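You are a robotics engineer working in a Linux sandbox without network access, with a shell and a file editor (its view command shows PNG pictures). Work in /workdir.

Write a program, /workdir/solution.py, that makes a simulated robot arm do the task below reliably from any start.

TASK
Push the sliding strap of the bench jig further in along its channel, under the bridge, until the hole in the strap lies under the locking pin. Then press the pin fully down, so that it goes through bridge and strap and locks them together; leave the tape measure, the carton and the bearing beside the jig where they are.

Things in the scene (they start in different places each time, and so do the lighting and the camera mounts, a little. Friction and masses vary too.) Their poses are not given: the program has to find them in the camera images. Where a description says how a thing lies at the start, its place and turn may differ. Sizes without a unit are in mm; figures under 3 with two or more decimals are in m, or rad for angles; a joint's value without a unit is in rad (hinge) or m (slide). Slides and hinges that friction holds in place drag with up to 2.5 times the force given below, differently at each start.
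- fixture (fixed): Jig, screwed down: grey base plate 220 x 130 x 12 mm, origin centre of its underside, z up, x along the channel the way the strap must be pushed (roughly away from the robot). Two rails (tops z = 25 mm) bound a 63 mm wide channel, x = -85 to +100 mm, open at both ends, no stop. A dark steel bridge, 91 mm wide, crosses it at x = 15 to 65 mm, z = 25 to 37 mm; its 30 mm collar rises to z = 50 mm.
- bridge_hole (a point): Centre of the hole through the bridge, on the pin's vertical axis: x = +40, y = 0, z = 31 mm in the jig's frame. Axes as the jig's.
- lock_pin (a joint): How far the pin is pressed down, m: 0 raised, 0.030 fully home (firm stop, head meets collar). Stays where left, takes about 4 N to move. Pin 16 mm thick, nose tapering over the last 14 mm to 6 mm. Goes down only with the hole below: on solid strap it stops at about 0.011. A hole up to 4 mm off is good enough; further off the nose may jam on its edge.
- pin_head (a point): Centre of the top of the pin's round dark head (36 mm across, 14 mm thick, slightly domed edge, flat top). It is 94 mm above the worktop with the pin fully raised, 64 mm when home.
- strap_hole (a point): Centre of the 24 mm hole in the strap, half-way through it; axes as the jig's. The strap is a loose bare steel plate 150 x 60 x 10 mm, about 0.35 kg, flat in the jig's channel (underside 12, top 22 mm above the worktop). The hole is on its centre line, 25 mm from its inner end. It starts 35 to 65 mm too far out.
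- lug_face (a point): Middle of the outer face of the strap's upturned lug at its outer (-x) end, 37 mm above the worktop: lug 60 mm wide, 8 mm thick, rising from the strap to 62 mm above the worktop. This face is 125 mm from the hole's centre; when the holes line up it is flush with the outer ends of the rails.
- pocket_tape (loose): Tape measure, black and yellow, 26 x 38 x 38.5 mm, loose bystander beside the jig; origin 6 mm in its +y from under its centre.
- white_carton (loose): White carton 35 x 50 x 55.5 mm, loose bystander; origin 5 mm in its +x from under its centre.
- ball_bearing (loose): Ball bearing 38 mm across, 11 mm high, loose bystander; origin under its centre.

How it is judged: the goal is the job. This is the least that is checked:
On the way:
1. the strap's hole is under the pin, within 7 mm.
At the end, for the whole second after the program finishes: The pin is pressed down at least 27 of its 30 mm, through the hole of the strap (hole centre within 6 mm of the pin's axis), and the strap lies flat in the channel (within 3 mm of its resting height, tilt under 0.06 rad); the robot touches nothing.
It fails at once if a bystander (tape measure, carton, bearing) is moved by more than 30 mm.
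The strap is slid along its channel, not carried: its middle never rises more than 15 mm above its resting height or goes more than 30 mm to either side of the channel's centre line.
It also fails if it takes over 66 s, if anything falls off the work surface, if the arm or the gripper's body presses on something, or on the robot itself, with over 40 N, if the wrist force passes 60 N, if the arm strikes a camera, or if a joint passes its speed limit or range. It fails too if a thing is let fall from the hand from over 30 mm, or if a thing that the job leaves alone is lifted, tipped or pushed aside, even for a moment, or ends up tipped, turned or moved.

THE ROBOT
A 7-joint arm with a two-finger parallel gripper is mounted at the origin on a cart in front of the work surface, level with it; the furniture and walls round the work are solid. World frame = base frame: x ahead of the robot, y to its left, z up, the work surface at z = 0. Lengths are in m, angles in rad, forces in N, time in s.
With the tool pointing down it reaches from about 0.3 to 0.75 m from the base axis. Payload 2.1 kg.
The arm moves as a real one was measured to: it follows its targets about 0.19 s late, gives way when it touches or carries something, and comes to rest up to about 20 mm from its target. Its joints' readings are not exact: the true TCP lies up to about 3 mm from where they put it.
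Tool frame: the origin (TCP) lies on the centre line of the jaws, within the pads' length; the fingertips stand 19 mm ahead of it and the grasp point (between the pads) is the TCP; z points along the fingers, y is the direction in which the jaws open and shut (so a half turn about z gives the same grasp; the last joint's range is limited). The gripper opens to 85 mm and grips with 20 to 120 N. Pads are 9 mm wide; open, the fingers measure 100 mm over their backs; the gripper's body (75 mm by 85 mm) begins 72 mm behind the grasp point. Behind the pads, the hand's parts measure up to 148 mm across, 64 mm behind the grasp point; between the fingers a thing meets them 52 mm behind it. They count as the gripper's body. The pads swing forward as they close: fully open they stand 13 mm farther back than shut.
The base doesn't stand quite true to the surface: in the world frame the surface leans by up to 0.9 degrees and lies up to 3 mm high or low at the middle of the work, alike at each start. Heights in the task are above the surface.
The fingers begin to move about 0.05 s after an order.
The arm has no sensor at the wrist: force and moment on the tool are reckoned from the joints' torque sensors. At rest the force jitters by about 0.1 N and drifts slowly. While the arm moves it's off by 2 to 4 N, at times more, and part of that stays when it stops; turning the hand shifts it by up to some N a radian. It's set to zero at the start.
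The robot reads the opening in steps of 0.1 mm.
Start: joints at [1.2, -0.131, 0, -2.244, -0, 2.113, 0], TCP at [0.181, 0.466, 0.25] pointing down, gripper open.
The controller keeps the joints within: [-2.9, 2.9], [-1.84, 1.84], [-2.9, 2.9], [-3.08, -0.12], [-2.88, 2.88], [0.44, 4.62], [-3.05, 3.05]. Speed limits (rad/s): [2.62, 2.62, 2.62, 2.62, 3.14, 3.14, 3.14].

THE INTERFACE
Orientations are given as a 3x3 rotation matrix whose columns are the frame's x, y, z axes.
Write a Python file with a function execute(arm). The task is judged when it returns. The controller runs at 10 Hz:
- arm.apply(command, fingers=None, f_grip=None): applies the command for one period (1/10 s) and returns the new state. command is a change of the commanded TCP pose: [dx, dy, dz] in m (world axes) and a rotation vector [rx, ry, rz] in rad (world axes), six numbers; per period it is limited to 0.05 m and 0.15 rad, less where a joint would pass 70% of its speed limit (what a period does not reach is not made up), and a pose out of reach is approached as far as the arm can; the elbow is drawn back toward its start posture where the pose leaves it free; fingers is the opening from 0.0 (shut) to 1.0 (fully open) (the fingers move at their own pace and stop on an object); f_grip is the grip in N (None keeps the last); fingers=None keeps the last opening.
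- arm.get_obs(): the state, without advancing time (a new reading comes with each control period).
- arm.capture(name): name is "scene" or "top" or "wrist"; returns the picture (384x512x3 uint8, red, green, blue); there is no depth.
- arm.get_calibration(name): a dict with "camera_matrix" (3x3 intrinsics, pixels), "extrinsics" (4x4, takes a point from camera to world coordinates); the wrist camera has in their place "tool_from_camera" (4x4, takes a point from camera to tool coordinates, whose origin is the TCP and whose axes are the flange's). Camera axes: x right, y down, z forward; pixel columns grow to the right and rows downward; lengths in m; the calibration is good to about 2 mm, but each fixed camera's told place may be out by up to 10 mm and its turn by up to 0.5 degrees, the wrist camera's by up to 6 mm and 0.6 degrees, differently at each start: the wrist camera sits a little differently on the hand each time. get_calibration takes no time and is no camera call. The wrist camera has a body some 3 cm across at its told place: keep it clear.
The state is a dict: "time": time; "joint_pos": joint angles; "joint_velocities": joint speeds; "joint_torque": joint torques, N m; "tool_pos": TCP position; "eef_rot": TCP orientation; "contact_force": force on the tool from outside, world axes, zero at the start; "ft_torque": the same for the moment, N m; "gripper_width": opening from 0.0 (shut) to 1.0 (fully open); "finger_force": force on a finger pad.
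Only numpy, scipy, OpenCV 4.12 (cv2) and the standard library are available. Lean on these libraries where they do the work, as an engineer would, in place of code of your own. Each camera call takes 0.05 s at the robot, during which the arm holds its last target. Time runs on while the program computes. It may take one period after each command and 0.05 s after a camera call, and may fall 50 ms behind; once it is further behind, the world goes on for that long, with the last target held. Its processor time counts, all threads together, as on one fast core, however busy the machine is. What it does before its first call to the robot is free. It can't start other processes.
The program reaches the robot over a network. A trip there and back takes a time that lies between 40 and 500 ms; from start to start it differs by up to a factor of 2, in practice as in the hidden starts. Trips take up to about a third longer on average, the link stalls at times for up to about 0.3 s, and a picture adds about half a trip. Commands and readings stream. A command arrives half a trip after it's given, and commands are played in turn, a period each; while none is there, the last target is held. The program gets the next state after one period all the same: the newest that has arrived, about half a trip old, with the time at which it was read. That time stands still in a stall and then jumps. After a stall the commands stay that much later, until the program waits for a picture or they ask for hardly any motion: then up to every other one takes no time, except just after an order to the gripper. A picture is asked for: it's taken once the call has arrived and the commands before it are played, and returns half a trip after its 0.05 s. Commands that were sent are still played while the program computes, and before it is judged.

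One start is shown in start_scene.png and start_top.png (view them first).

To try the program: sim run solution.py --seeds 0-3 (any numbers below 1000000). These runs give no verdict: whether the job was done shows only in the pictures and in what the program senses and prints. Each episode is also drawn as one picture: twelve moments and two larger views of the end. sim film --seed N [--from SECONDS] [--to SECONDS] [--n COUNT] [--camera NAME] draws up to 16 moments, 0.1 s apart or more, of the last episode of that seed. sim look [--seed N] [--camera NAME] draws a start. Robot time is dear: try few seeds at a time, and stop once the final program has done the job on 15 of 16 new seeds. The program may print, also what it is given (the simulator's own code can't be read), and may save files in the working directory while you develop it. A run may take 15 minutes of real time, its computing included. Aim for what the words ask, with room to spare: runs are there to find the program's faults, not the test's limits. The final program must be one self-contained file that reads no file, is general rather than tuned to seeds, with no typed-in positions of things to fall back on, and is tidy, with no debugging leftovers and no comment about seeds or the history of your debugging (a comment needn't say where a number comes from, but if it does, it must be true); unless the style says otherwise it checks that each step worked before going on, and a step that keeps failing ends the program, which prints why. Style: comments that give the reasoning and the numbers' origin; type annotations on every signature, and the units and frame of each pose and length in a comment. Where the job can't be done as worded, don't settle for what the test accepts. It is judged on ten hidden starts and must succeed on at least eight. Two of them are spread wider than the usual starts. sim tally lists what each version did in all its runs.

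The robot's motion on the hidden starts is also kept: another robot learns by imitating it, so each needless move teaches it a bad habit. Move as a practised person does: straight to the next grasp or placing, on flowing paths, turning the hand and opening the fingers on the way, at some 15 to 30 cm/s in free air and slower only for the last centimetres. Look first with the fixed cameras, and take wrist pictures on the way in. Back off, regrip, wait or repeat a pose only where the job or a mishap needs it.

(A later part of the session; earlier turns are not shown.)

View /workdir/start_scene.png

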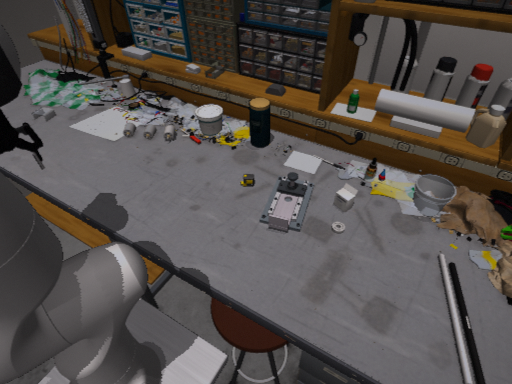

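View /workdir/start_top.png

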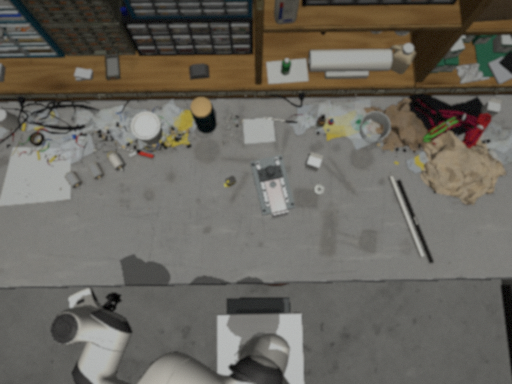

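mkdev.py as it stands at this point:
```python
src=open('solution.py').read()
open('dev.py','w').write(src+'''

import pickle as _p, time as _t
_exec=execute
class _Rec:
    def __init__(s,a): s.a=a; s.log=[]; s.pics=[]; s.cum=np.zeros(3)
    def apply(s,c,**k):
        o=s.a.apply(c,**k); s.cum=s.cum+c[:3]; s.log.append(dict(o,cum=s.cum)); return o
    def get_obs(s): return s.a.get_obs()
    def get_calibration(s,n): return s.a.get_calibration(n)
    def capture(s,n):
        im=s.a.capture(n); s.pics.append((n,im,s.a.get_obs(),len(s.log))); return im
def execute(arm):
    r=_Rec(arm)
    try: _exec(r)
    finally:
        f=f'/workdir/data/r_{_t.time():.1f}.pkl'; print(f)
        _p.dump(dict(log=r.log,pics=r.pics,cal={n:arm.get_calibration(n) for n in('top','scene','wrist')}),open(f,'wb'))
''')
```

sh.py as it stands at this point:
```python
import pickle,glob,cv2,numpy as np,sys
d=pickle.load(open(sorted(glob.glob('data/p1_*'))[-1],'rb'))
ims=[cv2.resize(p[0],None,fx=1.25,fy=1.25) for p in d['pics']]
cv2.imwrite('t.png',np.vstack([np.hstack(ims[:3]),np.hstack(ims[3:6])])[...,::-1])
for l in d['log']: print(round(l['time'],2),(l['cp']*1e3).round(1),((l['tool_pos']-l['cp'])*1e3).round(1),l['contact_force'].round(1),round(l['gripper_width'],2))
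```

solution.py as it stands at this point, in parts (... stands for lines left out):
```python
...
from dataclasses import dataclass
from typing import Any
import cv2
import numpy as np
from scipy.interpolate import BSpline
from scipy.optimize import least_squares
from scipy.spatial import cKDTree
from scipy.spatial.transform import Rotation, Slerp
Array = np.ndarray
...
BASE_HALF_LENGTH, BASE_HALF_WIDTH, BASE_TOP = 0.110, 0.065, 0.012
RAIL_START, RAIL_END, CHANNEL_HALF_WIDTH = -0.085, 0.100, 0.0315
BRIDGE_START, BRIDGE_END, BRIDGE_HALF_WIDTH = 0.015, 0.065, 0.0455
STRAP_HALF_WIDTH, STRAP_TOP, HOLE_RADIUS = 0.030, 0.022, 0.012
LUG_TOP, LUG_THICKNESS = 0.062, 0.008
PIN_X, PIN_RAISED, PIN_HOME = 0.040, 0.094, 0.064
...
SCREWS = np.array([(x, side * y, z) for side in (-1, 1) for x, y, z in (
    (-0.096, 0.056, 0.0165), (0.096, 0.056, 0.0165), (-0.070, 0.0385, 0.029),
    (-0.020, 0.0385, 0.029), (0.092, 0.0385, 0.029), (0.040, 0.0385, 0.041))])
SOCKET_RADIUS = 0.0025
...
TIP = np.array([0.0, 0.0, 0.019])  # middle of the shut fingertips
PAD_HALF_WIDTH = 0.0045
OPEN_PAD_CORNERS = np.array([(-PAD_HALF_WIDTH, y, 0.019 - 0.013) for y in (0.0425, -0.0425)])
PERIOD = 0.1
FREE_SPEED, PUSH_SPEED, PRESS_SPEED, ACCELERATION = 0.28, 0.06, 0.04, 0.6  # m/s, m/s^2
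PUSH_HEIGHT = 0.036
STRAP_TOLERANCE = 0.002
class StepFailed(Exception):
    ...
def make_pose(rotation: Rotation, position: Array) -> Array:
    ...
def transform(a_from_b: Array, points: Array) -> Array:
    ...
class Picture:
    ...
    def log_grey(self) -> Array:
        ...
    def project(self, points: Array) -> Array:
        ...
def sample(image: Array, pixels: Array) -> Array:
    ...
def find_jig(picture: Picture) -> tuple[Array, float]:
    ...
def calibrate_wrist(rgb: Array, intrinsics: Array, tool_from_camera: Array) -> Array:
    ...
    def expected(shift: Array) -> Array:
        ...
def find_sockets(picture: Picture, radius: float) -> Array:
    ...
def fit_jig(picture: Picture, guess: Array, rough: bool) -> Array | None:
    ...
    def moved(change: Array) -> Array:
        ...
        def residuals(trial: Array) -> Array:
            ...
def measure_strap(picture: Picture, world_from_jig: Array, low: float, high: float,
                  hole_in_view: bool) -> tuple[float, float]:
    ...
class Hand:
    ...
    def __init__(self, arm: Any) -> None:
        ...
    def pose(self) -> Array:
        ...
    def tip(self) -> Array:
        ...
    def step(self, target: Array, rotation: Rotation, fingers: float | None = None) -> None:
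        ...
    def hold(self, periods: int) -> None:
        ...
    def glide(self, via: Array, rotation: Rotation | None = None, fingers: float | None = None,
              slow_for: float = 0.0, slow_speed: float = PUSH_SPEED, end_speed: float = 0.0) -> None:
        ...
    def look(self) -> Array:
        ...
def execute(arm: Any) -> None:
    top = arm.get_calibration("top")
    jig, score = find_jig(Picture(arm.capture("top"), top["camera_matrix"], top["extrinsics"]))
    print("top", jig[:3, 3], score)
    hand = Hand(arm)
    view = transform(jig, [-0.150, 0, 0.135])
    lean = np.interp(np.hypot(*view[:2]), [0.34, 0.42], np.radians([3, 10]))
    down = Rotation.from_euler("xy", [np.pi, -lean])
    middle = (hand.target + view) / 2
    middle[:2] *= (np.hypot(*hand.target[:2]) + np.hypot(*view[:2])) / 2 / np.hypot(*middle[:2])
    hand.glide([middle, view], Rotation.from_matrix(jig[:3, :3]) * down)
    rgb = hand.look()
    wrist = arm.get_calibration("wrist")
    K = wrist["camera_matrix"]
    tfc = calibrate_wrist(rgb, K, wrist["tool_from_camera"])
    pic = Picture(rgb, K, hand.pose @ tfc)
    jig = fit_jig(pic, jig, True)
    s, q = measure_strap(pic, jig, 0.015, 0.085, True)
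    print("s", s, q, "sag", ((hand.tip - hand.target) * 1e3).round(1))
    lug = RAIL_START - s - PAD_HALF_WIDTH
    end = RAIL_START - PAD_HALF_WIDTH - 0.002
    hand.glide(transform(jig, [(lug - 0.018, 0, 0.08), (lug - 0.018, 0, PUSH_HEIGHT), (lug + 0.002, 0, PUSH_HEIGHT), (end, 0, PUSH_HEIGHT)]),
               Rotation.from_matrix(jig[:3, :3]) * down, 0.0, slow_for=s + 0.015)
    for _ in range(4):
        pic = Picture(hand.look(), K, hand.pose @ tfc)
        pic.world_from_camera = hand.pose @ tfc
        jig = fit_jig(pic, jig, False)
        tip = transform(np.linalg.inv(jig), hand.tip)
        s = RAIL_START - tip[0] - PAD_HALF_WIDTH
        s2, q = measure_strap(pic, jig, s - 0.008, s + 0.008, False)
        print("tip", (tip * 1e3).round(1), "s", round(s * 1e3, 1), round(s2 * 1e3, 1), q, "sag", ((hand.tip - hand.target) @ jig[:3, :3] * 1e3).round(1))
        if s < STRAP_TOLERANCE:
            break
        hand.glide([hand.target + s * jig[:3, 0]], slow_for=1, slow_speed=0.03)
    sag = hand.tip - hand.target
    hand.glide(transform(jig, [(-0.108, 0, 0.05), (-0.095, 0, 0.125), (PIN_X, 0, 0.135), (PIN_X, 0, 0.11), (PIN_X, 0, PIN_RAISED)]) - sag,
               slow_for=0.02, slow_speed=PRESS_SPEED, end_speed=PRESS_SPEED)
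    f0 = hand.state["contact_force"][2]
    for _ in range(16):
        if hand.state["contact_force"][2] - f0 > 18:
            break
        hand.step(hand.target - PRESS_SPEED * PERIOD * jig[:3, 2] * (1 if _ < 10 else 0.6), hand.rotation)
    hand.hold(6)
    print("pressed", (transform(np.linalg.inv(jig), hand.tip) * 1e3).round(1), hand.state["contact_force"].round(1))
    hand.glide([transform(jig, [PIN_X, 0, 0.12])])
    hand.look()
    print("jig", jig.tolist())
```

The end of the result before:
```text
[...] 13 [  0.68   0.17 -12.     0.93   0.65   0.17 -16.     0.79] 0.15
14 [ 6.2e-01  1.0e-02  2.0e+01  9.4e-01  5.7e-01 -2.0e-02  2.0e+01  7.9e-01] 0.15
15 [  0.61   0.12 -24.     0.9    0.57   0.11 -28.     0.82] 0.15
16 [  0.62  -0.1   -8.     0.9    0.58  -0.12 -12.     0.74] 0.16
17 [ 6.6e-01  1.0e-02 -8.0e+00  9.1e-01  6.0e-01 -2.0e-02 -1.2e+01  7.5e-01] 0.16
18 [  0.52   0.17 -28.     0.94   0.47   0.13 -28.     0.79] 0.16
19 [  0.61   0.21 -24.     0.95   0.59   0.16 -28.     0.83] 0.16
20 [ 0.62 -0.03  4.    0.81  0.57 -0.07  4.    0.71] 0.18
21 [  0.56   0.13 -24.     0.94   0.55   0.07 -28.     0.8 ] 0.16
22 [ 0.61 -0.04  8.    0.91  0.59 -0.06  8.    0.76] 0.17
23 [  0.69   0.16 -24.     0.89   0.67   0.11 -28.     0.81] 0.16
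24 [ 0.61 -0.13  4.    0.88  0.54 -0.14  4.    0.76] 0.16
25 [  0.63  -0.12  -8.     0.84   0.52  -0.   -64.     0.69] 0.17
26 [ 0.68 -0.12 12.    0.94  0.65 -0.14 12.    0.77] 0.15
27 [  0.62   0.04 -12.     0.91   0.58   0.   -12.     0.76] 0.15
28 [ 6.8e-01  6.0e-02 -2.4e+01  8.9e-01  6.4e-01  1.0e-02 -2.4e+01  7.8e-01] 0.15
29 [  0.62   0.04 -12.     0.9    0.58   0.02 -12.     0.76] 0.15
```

```bash
cd /workdir; python3 mkdev.py; sim run dev.py --seeds 1
cat > sh.py <<'E'
import pickle,glob,cv2,numpy as np,sys
f=sorted(glob.glob('data/r_*'))[int(sys.argv[1])]
d=pickle.load(open(f,'rb'))
ims=[cv2.resize(p[1],None,fx=1.5,fy=1.5) for p in d['pics'] if p[0]=='wrist']
while len(ims)%2: ims.append(ims[0]*0)
cv2.imwrite('t.png',np.vstack([np.hstack(ims[i:i+2]) for i in range(0,len(ims),2)])[...,::-1])
p0=np.array([.1805,.4641,.2461])
caps=[p[3] for p in d['pics']]
for i,l in enumerate(d['log']):
    if i in caps: print('--capture')
    if i>=int(sys.argv[2]): print(round(l['time'],2),((p0+l['cum'])*1e3).round(1),(l['tool_pos']*1e3).round(1),l['contact_force'].round(1),round(l['gripper_width'],2))
E
python3 sh.py -1 24
```

View /workdir/t.png

```text
seed 1: ran (14.46 s, 0.21 s of it while the program computed)
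  peaks (forces smoothed over 0.04 s; joint_speed as a share of its limit): {'wrist_N': 20.04, 'joint_speed': 0.3}
  printed:
    top [0.62  0.095 0.   ] 0.9105496406555176
    calib [[136.9, 262.6], [316.1, 261.9]] [-1.1 -3.9  3.5] [-0.  -0.3  0.   0.3]
    fit 8 of 74 0.19 [  7.7 -15.3   0.2] [-0.83 -0.74 -1.31]
    strap parts [(np.float64(28.0), 0.92), (np.float64(57.0), 0.94), (np.float64(53.8), 0.96), (np.float64(25.3), 0.97), (np.float64(57.0), 0.97), (np.float64(20.3), 0.73)]
    s 0.056500000000000036 0.5878170132637024 sag [-9.5  1.6 -0.9]
    fit 4 of 38 0.7 [-0.8 -2.2 -1.6] [ 0.11  0.   -0.21]
    strap parts [(np.float64(4.1), 0.54), (np.float64(4.6), 0.61), (np.float64(3.8), 0.92), (np.float64(-2.2), 0.74)]
    tip [-95.3   5.8  38.1] s 5.8 3.8 0.6722998023033142 sag [-4.6  3.8  0.5]
    fit 4 of 39 0.72 [0. 0. 0.] [ 0.  0. -0.]
    strap parts [(np.float64(-2.0), 0.56), (np.float64(-1.5), 0.61), (np.float64(-1.7), 0.91), (np.float64(-7.7), 0.75)]
    tip [-89.8   5.7  37.9] s 0.3 -2.0 0.6780675649642944 sag [-4.9  3.7  0.4]
    pressed [37.   2.6 67.8] [-11.7  -2.2  17.5]
    jig [[0.8949650852039505, -0.44580640634252094, -0.01715063642703803, 0.6342347810995701], [0.4459459858245006, 0.8950446837902619, 0.005214570529189936, 0.08275728074196613], [0.01302589700940222, -0.012315116026931546, 0.9998393190529882, -0.0013740590898207025], [0.0, 0.0, 0.0, 1.0]]
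    /workdir/data/r_1799220341.3.pkl
seed 1 drawn, picture: /workdir/pics/film_4_1.png
1 run
--capture
2.98 [484.7  23.  153.7] [463.   64.9 163.5] [-3.7 -0.5 -0.2] 1.0
3.06 [484.7  23.  153.7] [466.9  49.1 159.5] [-3.  -0.4  0.3] 1.0
3.15 [484.7  23.  153.7] [470.   36.1 156.1] [-3.2  0.2 -0.8] 1.0
--capture
3.81 [484.6  22.2 150. ] [475.4  25.  152.8] [-4.1  0.3 -1.4] 1.0
3.88 [484.3  20.2 140.9] [475.4  24.8 152.8] [-3.6  0.2 -1.1] 1.0
3.99 [484.   17.3 126.3] [475.4  24.6 152.8] [-3.9  0.2 -0.9] 1.0
4.09 [483.5  13.6 106.1] [475.5  24.6 152.8] [-4.   0.7 -1.4] 0.89
4.2 [483.3  10.9  84.9] [476.   24.5 152. ] [-4.1  0.  -0.8] 0.7
4.29 [483.6  10.4  69.2] [477.2  23.9 149.4] [-4.6  0.8  0.1] 0.54
4.4 [485.5  11.2  59.2] [478.8  22.5 141.7] [-4.5 -0.1  0.4] 0.35
4.5 [488.6  12.6  54.3] [479.1  20.8 128.3] [-3.  -1.5  1.2] 0.17
4.6 [493.5  15.1  52.9] [478.3  18.7 109.8] [-4.1 -1.   0.9] 0.01
4.69 [498.6  17.7  53. ] [477.2  16.8  91.5] [-4.2 -0.8 -0.3] 0.0
4.81 [503.8  20.3  53. ] [475.8  15.4  71.1] [-3.1 -0.2  0. ] 0.0
4.91 [508.9  22.9  53.1] [475.2  15.4  59. ] [-4.5 -1.4 -0.3] 0.0
5.01 [514.1  25.5  53.2] [477.7  16.7  53.1] [-4.5 -1.5 -0.6] 0.0
5.09 [519.2  28.1  53.3] [481.9  18.4  51.9] [-4.7 -1.  -0.1] 0.0
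5.21 [524.4  30.7  53.3] [489.6  20.8  53.3] [-3.9 -0.2  0.3] 0.0
5.28 [529.6  33.3  53.4] [494.4  22.4  54.4] [-6.  -0.6 -1.4] 0.0
5.4 [534.7  35.9  53.5] [500.4  24.7  54.8] [-5.  -1.3  0.3] 0.0
5.51 [539.9  38.5  53.5] [505.9  27.2  54.8] [-5.4 -1.5  0. ] 0.0
5.6 [545.   41.1  53.6] [510.9  29.8  54.9] [-6.5 -0.9 -0.4] 0.0
5.69 [548.4  42.8  53.7] [516.   32.4  55. ] [-5.9 -1.2 -0.1] 0.0
5.79 [548.4  42.8  53.7] [521.5  35.1  55. ] [-5.5 -1.9  0.2] 0.0
5.88 [548.4  42.8  53.7] [526.5  37.5  55.1] [-6.  -1.3 -0.4] -0.0
6.0 [548.4  42.8  53.7] [532.5  40.4  55.2] [-7.2 -1.6 -0. ] 0.0
--capture
6.58 [549.9  43.6  53.7] [542.4  44.1  53.9] [-6.1 -0.4 -0.3] -0.0
6.68 [552.   44.6  53.7] [542.4  44.1  53.9] [-6.2 -0.3 -0.4] -0.0
6.78 [553.5  45.4  53.7] [542.4  44.1  53.9] [-6.1 -0.4 -0.2] -0.0
6.87 [553.5  45.4  53.7] [542.4  44.1  53.9] [-6.3 -0.5 -0.2] -0.0
6.94 [553.5  45.4  53.7] [542.6  44.2  53.9] [-5.9 -0.3 -0.4] -0.0
7.04 [553.5  45.4  53.7] [543.4  44.7  53.9] [-5.6 -0.8 -0.6] -0.0
--capture
7.64 [551.3  43.3  55.9] [547.3  46.5  54. ] [-6.5 -1.5  0.2] -0.0
7.73 [546.8  39.   63.3] [547.3  46.5  54. ] [-6.4 -1.2  0.3] -0.0
7.84 [543.6  35.4  78.1] [547.3  46.5  53.9] [-6.5 -1.3  0.3] -0.0
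7.94 [544.3  35.1  99.7] [547.3  46.5  53.9] [-6.3 -1.4  0.3] -0.0
8.04 [553.7  40.1 124. ] [547.3  46.2  53.9] [-5.6 -1.3  0.2] -0.0
8.14 [574.7  50.8 138.7] [547.3  44.1  54. ] [-4.6  0.2 -0. ] 0.0
8.25 [599.   63.  145.2] [547.   40.5  58.1] [-4.9  0.4 -2.1] 0.0
8.34 [623.9  75.5 147.8] [547.1  38.7  68.5] [-3.8 -1.9 -2.8] 0.0
8.45 [646.3  86.6 148.5] [550.9  40.7  90.3] [-4.7 -1.  -3. ] 0.0
8.54 [663.2  95.  146.6] [560.1  45.4 113.3] [-5.2 -1.3 -1. ] 0.0
8.64 [670.8  98.7 138.5] [575.8  53.1 135.8] [-5.4 -1.7 -0.5] 0.0
8.72 [670.9  98.6 131.5] [590.7  61.9 149.3] [-4.8 -0.9 -0.7] 0.0
8.85 [671.   98.6 127.5] [615.1  77.1 159.1] [-4.7 -0.7  1.3] 0.0
8.94 [671.1  98.6 123.6] [632.7  87.5 158.7] [-4.3 -0.9 -0.4] 0.0
9.01 [671.1  98.6 119.6] [643.9  93.5 154.8] [-3.1 -0.5 -0.3] 0.0
9.15 [671.2  98.5 115.6] [657.9  99.7 139.4] [-2.9 -1.5  1. ] 0.0
9.24 [671.3  98.5 111.6] [660.4 100.2 129.2] [-3.2 -0.2 -0.3] 0.0
9.34 [671.3  98.5 107.6] [661.1 100.1 122. ] [-4.1  0.1  0. ] 0.0
9.43 [671.4  98.5 103.6] [661.2 100.1 118.7] [-4.2 -0.4 -0.4] 0.0
9.54 [671.5  98.5  99.6] [661.1 100.2 116. ] [-3.6 -0.2  0.3] 0.0
9.62 [671.5  98.4  95.6] [661.2 100.3 114.1] [-3.6 -0.4  1.5] 0.0
9.75 [671.6  98.4  91.6] [661.2 100.3 113.4] [-6.3 -0.8  6.1] -0.0
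9.81 [671.7  98.4  87.6] [661.2 100.3 113.4] [-6.9 -0.9  7. ] -0.0
9.95 [671.7  98.4  83.6] [661.3 100.3 112.3] [-7.6 -1.1  7. ] -0.0
10.05 [671.8  98.4  79.6] [661.3 100.3 109.7] [-7.1 -1.1  7.4] -0.0
10.14 [671.9  98.3  75.6] [661.4 100.3 106.1] [-6.8 -1.6  7.6] -0.0
10.24 [671.9  98.3  71.6] [661.5 100.3 101.7] [-6.8 -1.5  6.6] -0.0
10.34 [672.   98.3  69.2] [661.6 100.3  97.2] [-6.8 -1.4  6.7] -0.0
10.45 [672.   98.3  66.8] [661.7 100.4  92.5] [-6.6 -0.9  7.5] -0.0
10.54 [672.1  98.3  64.4] [661.7 100.4  88.7] [-7.  -0.5  6.7] -0.0
10.64 [672.1  98.3  62. ] [662.  100.4  85.7] [-14.9  -2.4  17.5] -0.0
10.72 [672.1  98.2  59.6] [662.1 100.4  85.8] [-10.   -1.5  11. ] -0.0
10.84 [672.2  98.2  57.2] [662.1 100.4  85.8] [-9.8 -1.7 12.6] -0.0
10.94 [672.2  98.2  57.2] [662.1 100.4  85.7] [-9.9 -1.6 13.3] -0.0
11.04 [672.2  98.2  57.2] [662.1 100.4  85.7] [-10.4  -1.8  14.5] -0.0
11.14 [672.2  98.2  57.2] [662.1 100.4  85.7] [-10.9  -1.7  15.9] -0.0
11.24 [672.2  98.2  57.2] [662.1 100.3  85.6] [-11.9  -1.8  17.1] -0.0
11.33 [672.2  98.2  57.2] [662.1 100.4  85.6] [-11.8  -2.   17.4] -0.0
11.44 [672.2  98.2  57.2] [662.1 100.3  85.6] [-11.7  -2.2  17.5] -0.0
11.53 [671.9  98.3  60. ] [662.1 100.4  85.6] [-11.7  -2.1  17.6] -0.0
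11.63 [671.2  98.4  67.7] [662.1 100.4  85.6] [-11.8  -1.9  17.6] -0.0
11.74 [670.1  98.7  80.2] [662.1 100.4  85.6] [-11.6  -2.   17.5] -0.0
11.83 [668.5  99.   97.5] [662.1 100.4  85.6] [-11.8  -2.   17.4] -0.0
11.94 [666.9  99.4 114.8] [662.1 100.4  85.6] [-11.8  -2.1  17.4] -0.0
12.01 [665.7  99.6 127.3] [662.1 100.4  85.7] [-10.9  -2.2  15.1] -0.0
12.14 [665.   99.8 135. ] [662.2 100.4  86.1] [-8.3 -1.8  6. ] -0.0
12.24 [664.7  99.8 137.8] [662.8 100.6  86.9] [-3.1 -0.8 -1. ] 0.0
12.35 [664.7  99.8 137.8] [665.7 101.3  92.9] [-3.6 -1.7 -2. ] 0.0
12.43 [664.7  99.8 137.8] [667.6 101.9 101.1] [-4.  -0.7 -0.8] 0.0
12.54 [664.7  99.8 137.8] [668.4 102.6 116.3] [-4.  -0.5 -0.6] 0.0
```

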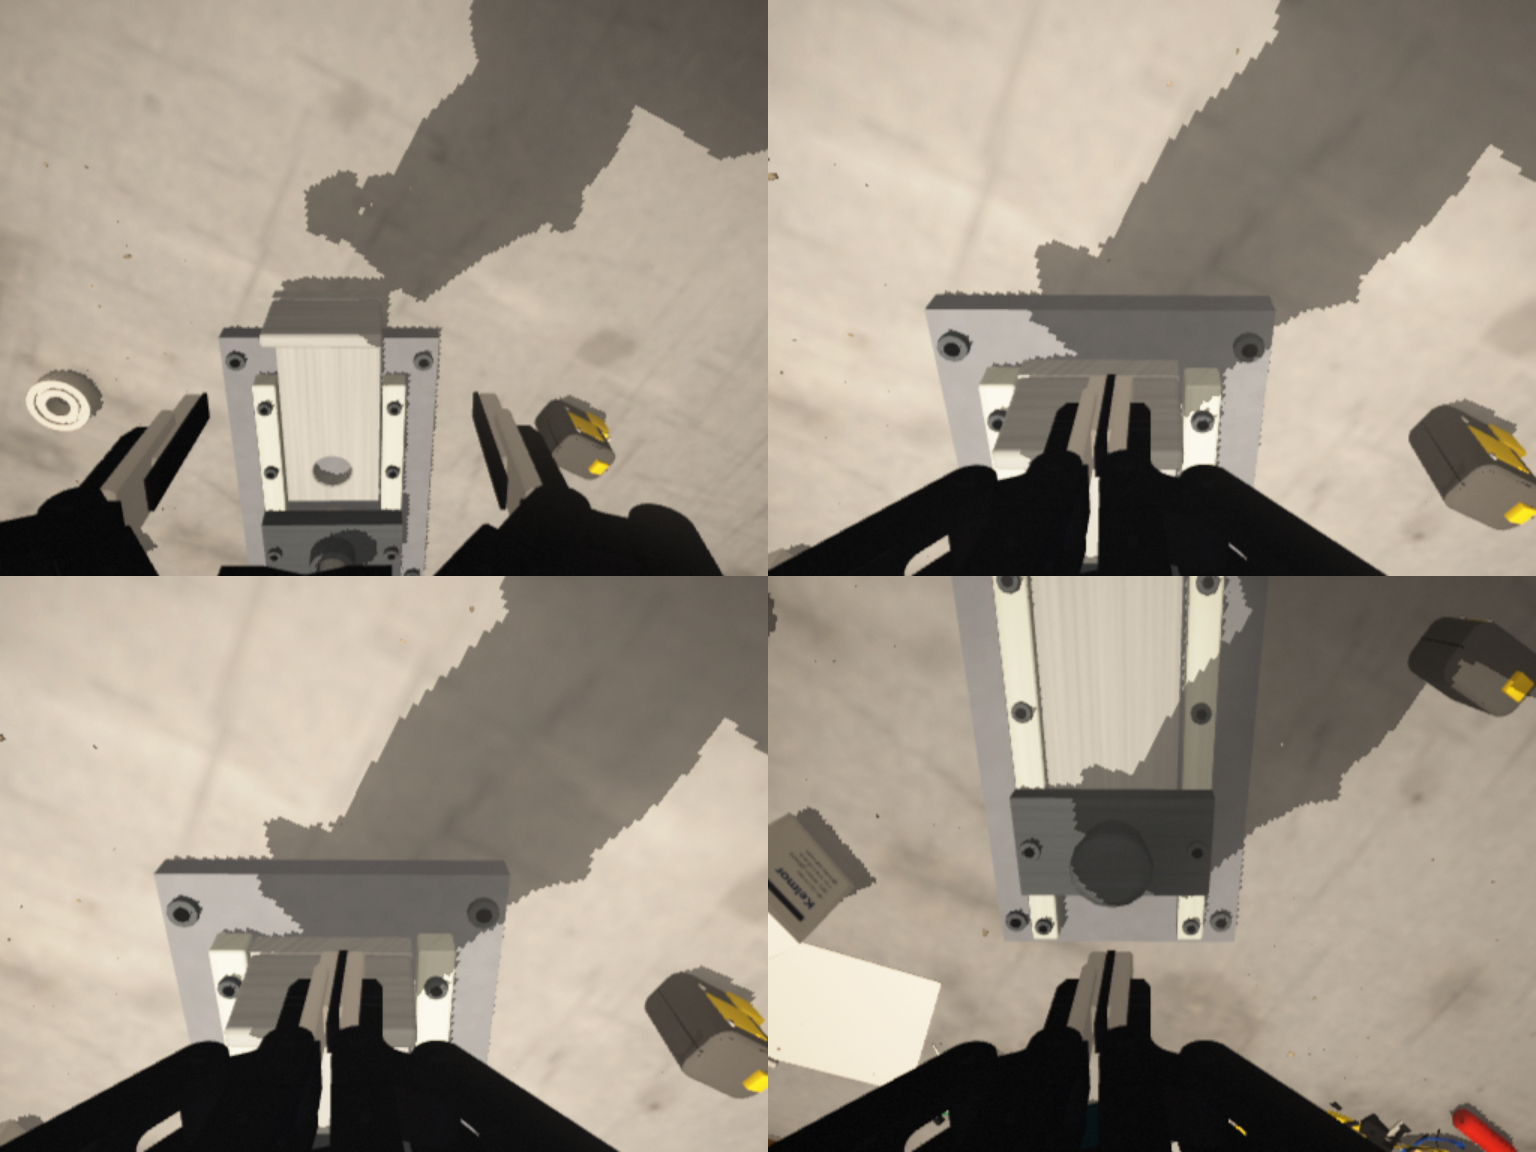

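```bash
cd /workdir; cat > ov.py <<'E'
import pickle,glob,sys
from solution import *
def box(x0,x1,y0,y1,z0,z1):
    P=np.array([[x,y,z] for x in(x0,x1) for y in(y0,y1) for z in(z0,z1)])/1e3
    return [(P[i],P[j]) for i in range(8) for j in range(i) if bin(i^j).count('1')==1]
def overlay(p,J,s,c0,c1,r0,r1,Z):
    im=cv2.resize(p.rgb[r0:r1,c0:c1],None,fx=Z,fy=Z,interpolation=cv2.INTER_CUBIC)
    f=lambda X:tuple(np.int32(np.round(((p.project(transform(J,X))-[c0,r0]+.5)*Z-.5))).tolist())
    for a,b in box(-110,110,-65,65,0,12)+box(-85,100,31.5,45.5,12,25)+box(-85,100,-45.5,-31.5,12,25)+box(15,65,-45.5,45.5,25,37)+box(-85-s*1e3,-77-s*1e3,-30,30,12,62):
        for t in np.linspace(0,1,9): cv2.circle(im,f(a+(b-a)*t),1,(255,0,0),-1)
    for X in SCREWS: cv2.circle(im,f(X),2,(0,255,0),-1)
    return im
if __name__=='__main__':
    d=pickle.load(open(sorted(glob.glob('data/r_*'))[-1],'rb'));K=d['cal']['wrist']['camera_matrix'];c=d['cal']['top']
    J,_=find_jig(Picture(d['pics'][0][1],c['camera_matrix'],c['extrinsics']))
    tfc=calibrate_wrist(d['pics'][1][1],K,d['cal']['wrist']['tool_from_camera']);out=[]
    for i in (1,3):
        _,im,o,_=d['pics'][i];p=Picture(im,K,make_pose(Rotation.from_matrix(o['eef_rot']),o['tool_pos'])@tfc)
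        J=fit_jig(p,J,i==1);out.append(overlay(p,J,[.0565,-.002][i>1],90,350,180,340,6))
    cv2.imwrite('t.png',np.vstack(out)[...,::-1])
E
python3 ov.py
```

View /workdir/t.png

```text
calib [[136.9, 262.6], [316.1, 261.9]] [-1.1 -3.9  3.5] [-0.  -0.3  0.   0.3]
fit 8 of 74 0.19 [  7.7 -15.3   0.2] [-0.83 -0.74 -1.31]
fit 4 of 38 0.43 [-1.  -1.7 -0.9] [-0.    0.02 -0.04]
```

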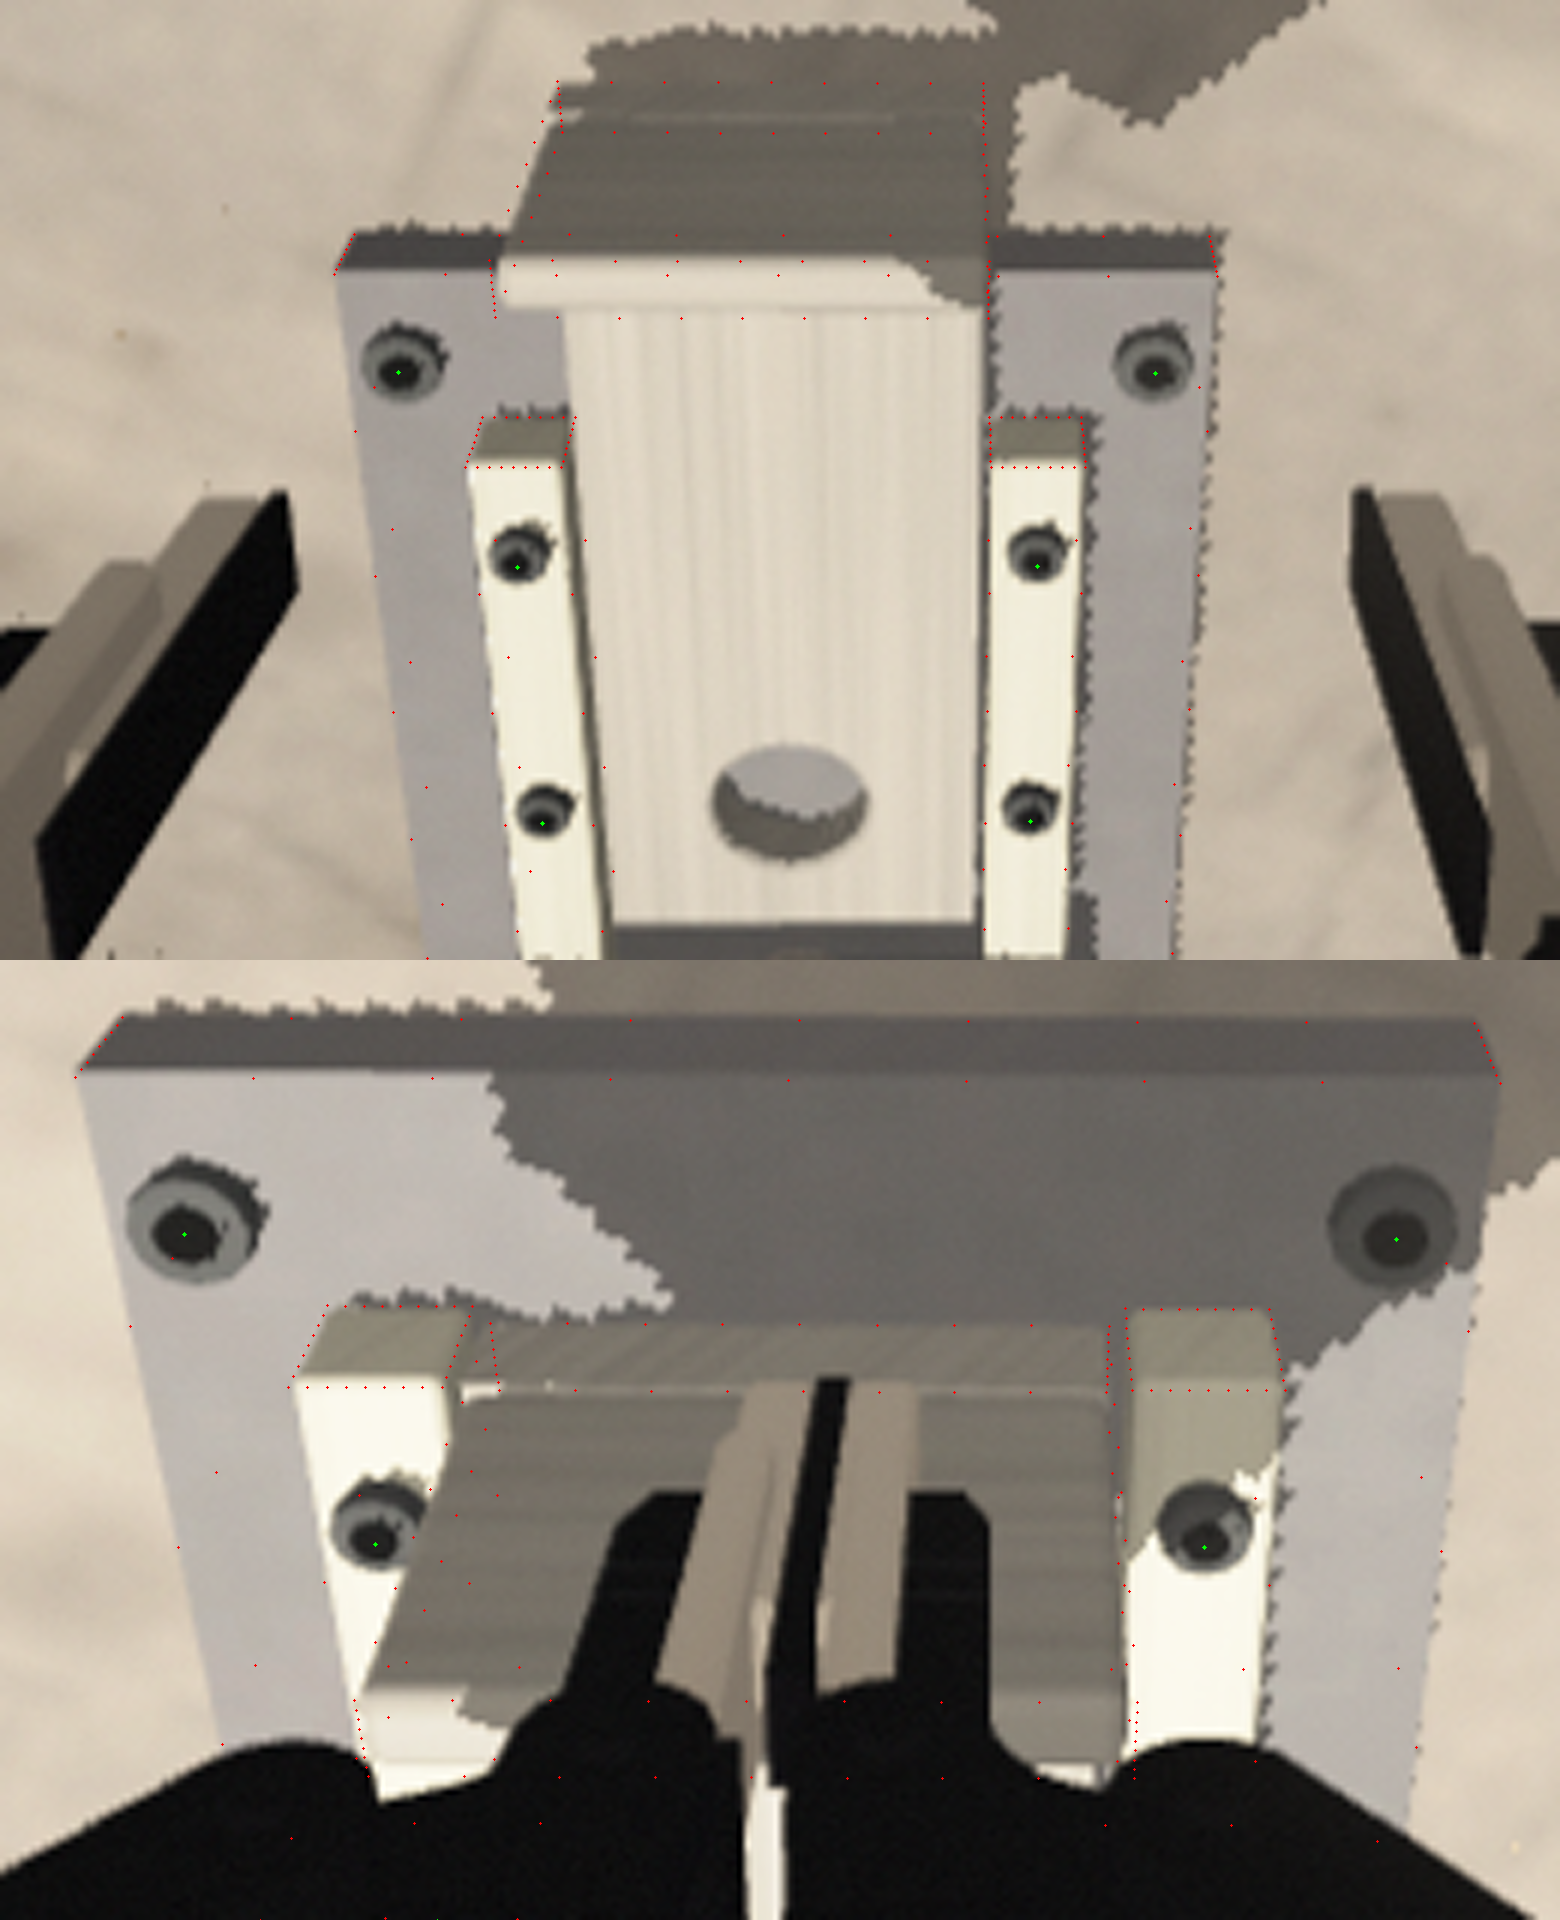

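```bash
cd /workdir; sed -i 's/        if s < STRAP_TOLERANCE:/        s = s2\n        if s < STRAP_TOLERANCE:/' solution.py; python3 mkdev.py; sim run dev.py --seeds 20,25,18,2 | grep -v "^    jig" | sed 's/np.float64//g'
cat > grid.py <<'E'
import pickle,glob,cv2,numpy as np,sys
rows=[]
for f in sorted(glob.glob('data/r_*'))[int(sys.argv[1]):][:int(sys.argv[2]) if len(sys.argv)>2 else 99]:
    d=pickle.load(open(f,'rb'));w=[p[1][100:,60:440] for p in d['pics'] if p[0]=='wrist']
    w=w[:4]+[w[0]*0]*(4-len(w)); rows.append(np.hstack(w))
cv2.imwrite('t.png',cv2.resize(np.vstack(rows),None,fx=1.25,fy=1.25)[...,::-1])
E
python3 grid.py -4
```

View /workdir/t.png

```text
seed 20: stopped at 6.78 s: the program stopped with an error, or used up its computing time (6.78 s, 0.2 s of it while the program computed)
  peaks (forces smoothed over 0.04 s; joint_speed as a share of its limit): {'wrist_N': 2.19, 'joint_speed': 0.26}
  printed:
    Traceback (most recent call last):
    ValueError: not enough values to unpack (expected 2, got 0)
    
    During handling of the above exception, another exception occurred:
    
    Traceback (most recent call last):
      File "/workdir/dev.py", line 348, in execute
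        try: _exec(r)
             ~~~~~^^^
      File "/workdir/dev.py", line 313, in execute
        tip = transform(np.linalg.inv(jig), hand.tip)
                        ~~~~~~~~~~~~~^^^^^
    numpy.linalg.LinAlgError: 0-dimensional array given. Array must be at least two-dimensional
    top [ 0.6   -0.075  0.   ] 0.8095975518226624
    calib [[144.1, 258.9], [326.1, 258.1]] [1.8 0.3 5.3] [-0.  -0.3  0.   0.3]
    fit 8 of 82 0.21 [ 3.7 16.   0.2] [-0.08 -1.12  2.27]
    strap parts [((26.3), 0.88), ((54.3), 0.92), ((46.5), 0.68), ((50.3), 0.96), ((54.0), 0.81), ((54.8), 0.85)]
    s 0.054250000000000034 0.6962888240814209 sag [-9.2  3.7 -1.1]
    /workdir/data/r_1799220402.3.pkl
seed 25: stopped at 6.70 s: the program stopped with an error, or used up its computing time (6.7 s, 0.2 s of it while the program computed)
  peaks (forces smoothed over 0.04 s; joint_speed as a share of its limit): {'wrist_N': 1.31, 'joint_speed': 0.2}
  printed:
    Traceback (most recent call last):
    ValueError: not enough values to unpack (expected 2, got 0)
    
    During handling of the above exception, another exception occurred:
    
    Traceback (most recent call last):
      File "/workdir/dev.py", line 348, in execute
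        try: _exec(r)
             ~~~~~^^^
      File "/workdir/dev.py", line 313, in execute
        tip = transform(np.linalg.inv(jig), hand.tip)
                        ~~~~~~~~~~~~~^^^^^
    numpy.linalg.LinAlgError: 0-dimensional array given. Array must be at least two-dimensional
    top [ 0.6  -0.15  0.  ] 0.8429997563362122
    calib [[137.1, 262.1], [316.9, 261.1]] [-0.6 -3.6  3.8] [-0.  -0.4  0.   0.4]
    fit 7 of 83 0.47 [3.8 2.9 2.3] [-1.65  1.85  0.14]
    strap parts [((29.5), 0.95), ((61.5), 0.96), ((59.0), 0.74), ((15.0), 0.39), ((58.8), 0.87), ((59.5), 0.66)]
    s 0.05975000000000004 0.5462087988853455 sag [-9.1  4.6 -1.2]
    /workdir/data/r_1799220402.7.pkl
seed 18: stopped at 5.43 s: the program stopped with an error, or used up its computing time (5.43 s, 0.19 s of it while the program computed)
  peaks (forces smoothed over 0.04 s; joint_speed as a share of its limit): {'wrist_N': 1.22, 'joint_speed': 0.36}
  printed:
    Traceback (most recent call last):
    ValueError: not enough values to unpack (expected 2, got 0)
    
    During handling of the above exception, another exception occurred:
    
    Traceback (most recent call last):
      File "/workdir/dev.py", line 348, in execute
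        try: _exec(r)
             ~~~~~^^^
      File "/workdir/dev.py", line 313, in execute
        tip = transform(np.linalg.inv(jig), hand.tip)
                        ~~~~~~~~~~~~~^^^^^
    numpy.linalg.LinAlgError: 0-dimensional array given. Array must be at least two-dimensional
    top [0.5   0.175 0.   ] 0.9360526204109192
    calib [[144.9, 266.1], [327.9, 267.1]] [-1.4  1.   7.2] [ 0.   0.6 -0.  -0.6]
    fit 10 of 103 0.32 [ 2.7 -7.4 -2.5] [ 0.29 -0.41  0.46]
    strap parts [((32.0), 0.2), ((38.0), 0.4), ((34.5), 0.62), ((24.3), 0.69), ((45.5), 0.92), ((37.5), 0.56)]
    s 0.03725000000000002 0.4409157931804657 sag [-3.1  0.7 -2.1]
    /workdir/data/r_1799220400.6.pkl
seed 2: ran (14.8 s, 0.2 s of it while the program computed)
  peaks (forces smoothed over 0.04 s; joint_speed as a share of its limit): {'wrist_N': 21.19, 'joint_speed': 0.35}
  printed:
    top [ 0.685 -0.1    0.   ] 0.8902848958969116
    calib [[148.9, 263.6], [326.1, 264.6]] [-2.9  1.2  2. ] [ 0.   0.6 -0.  -0.6]
    fit 10 of 89 0.54 [-7.2 -4.5  0.7] [ 1.02 -0.21  1.27]
    strap parts [((51.0), 0.87), ((75.0), 0.83), ((42.8), 0.56), ((44.8), 0.83), ((47.8), 0.97), ((15.0), 0.67)]
    s 0.04900000000000003 0.6065894961357117 sag [-9.6  0.7 -1.2]
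    fit 4 of 66 0.39 [ 0.3 -2.5 -1.9] [-0.1   0.01  0.13]
    strap parts [((7.1), 0.69), ((1.8), 0.63), ((3.3), 0.9), ((12.6), 0.9)]
    tip [-98.8   2.   38.6] s 9.3 6.3 0.6053800582885742 sag [-7.  -0.6  0.7]
    fit 4 of 57 0.92 [0. 0. 0.] [ 0.  0. -0.]
    strap parts [((0.6), 0.64), ((2.4), 0.62), ((-4.4), 0.85), ((6.4), 0.8)]
    tip [-93.1   2.4  38.5] s 3.6 0.9 0.627772331237793 sag [-7.7 -0.2  0.6]
    pressed [38.7 -1.8 69.2] [-11.4  -1.7  18.4]
    /workdir/data/r_1799220411.6.pkl
seed 2 drawn, picture: /workdir/pics/film_8_2.png
seed 18 drawn, picture: /workdir/pics/film_8_18.png
seed 20 drawn, picture: /workdir/pics/film_8_20.png
seed 25 drawn, picture: /workdir/pics/film_8_25.png
4 run
```

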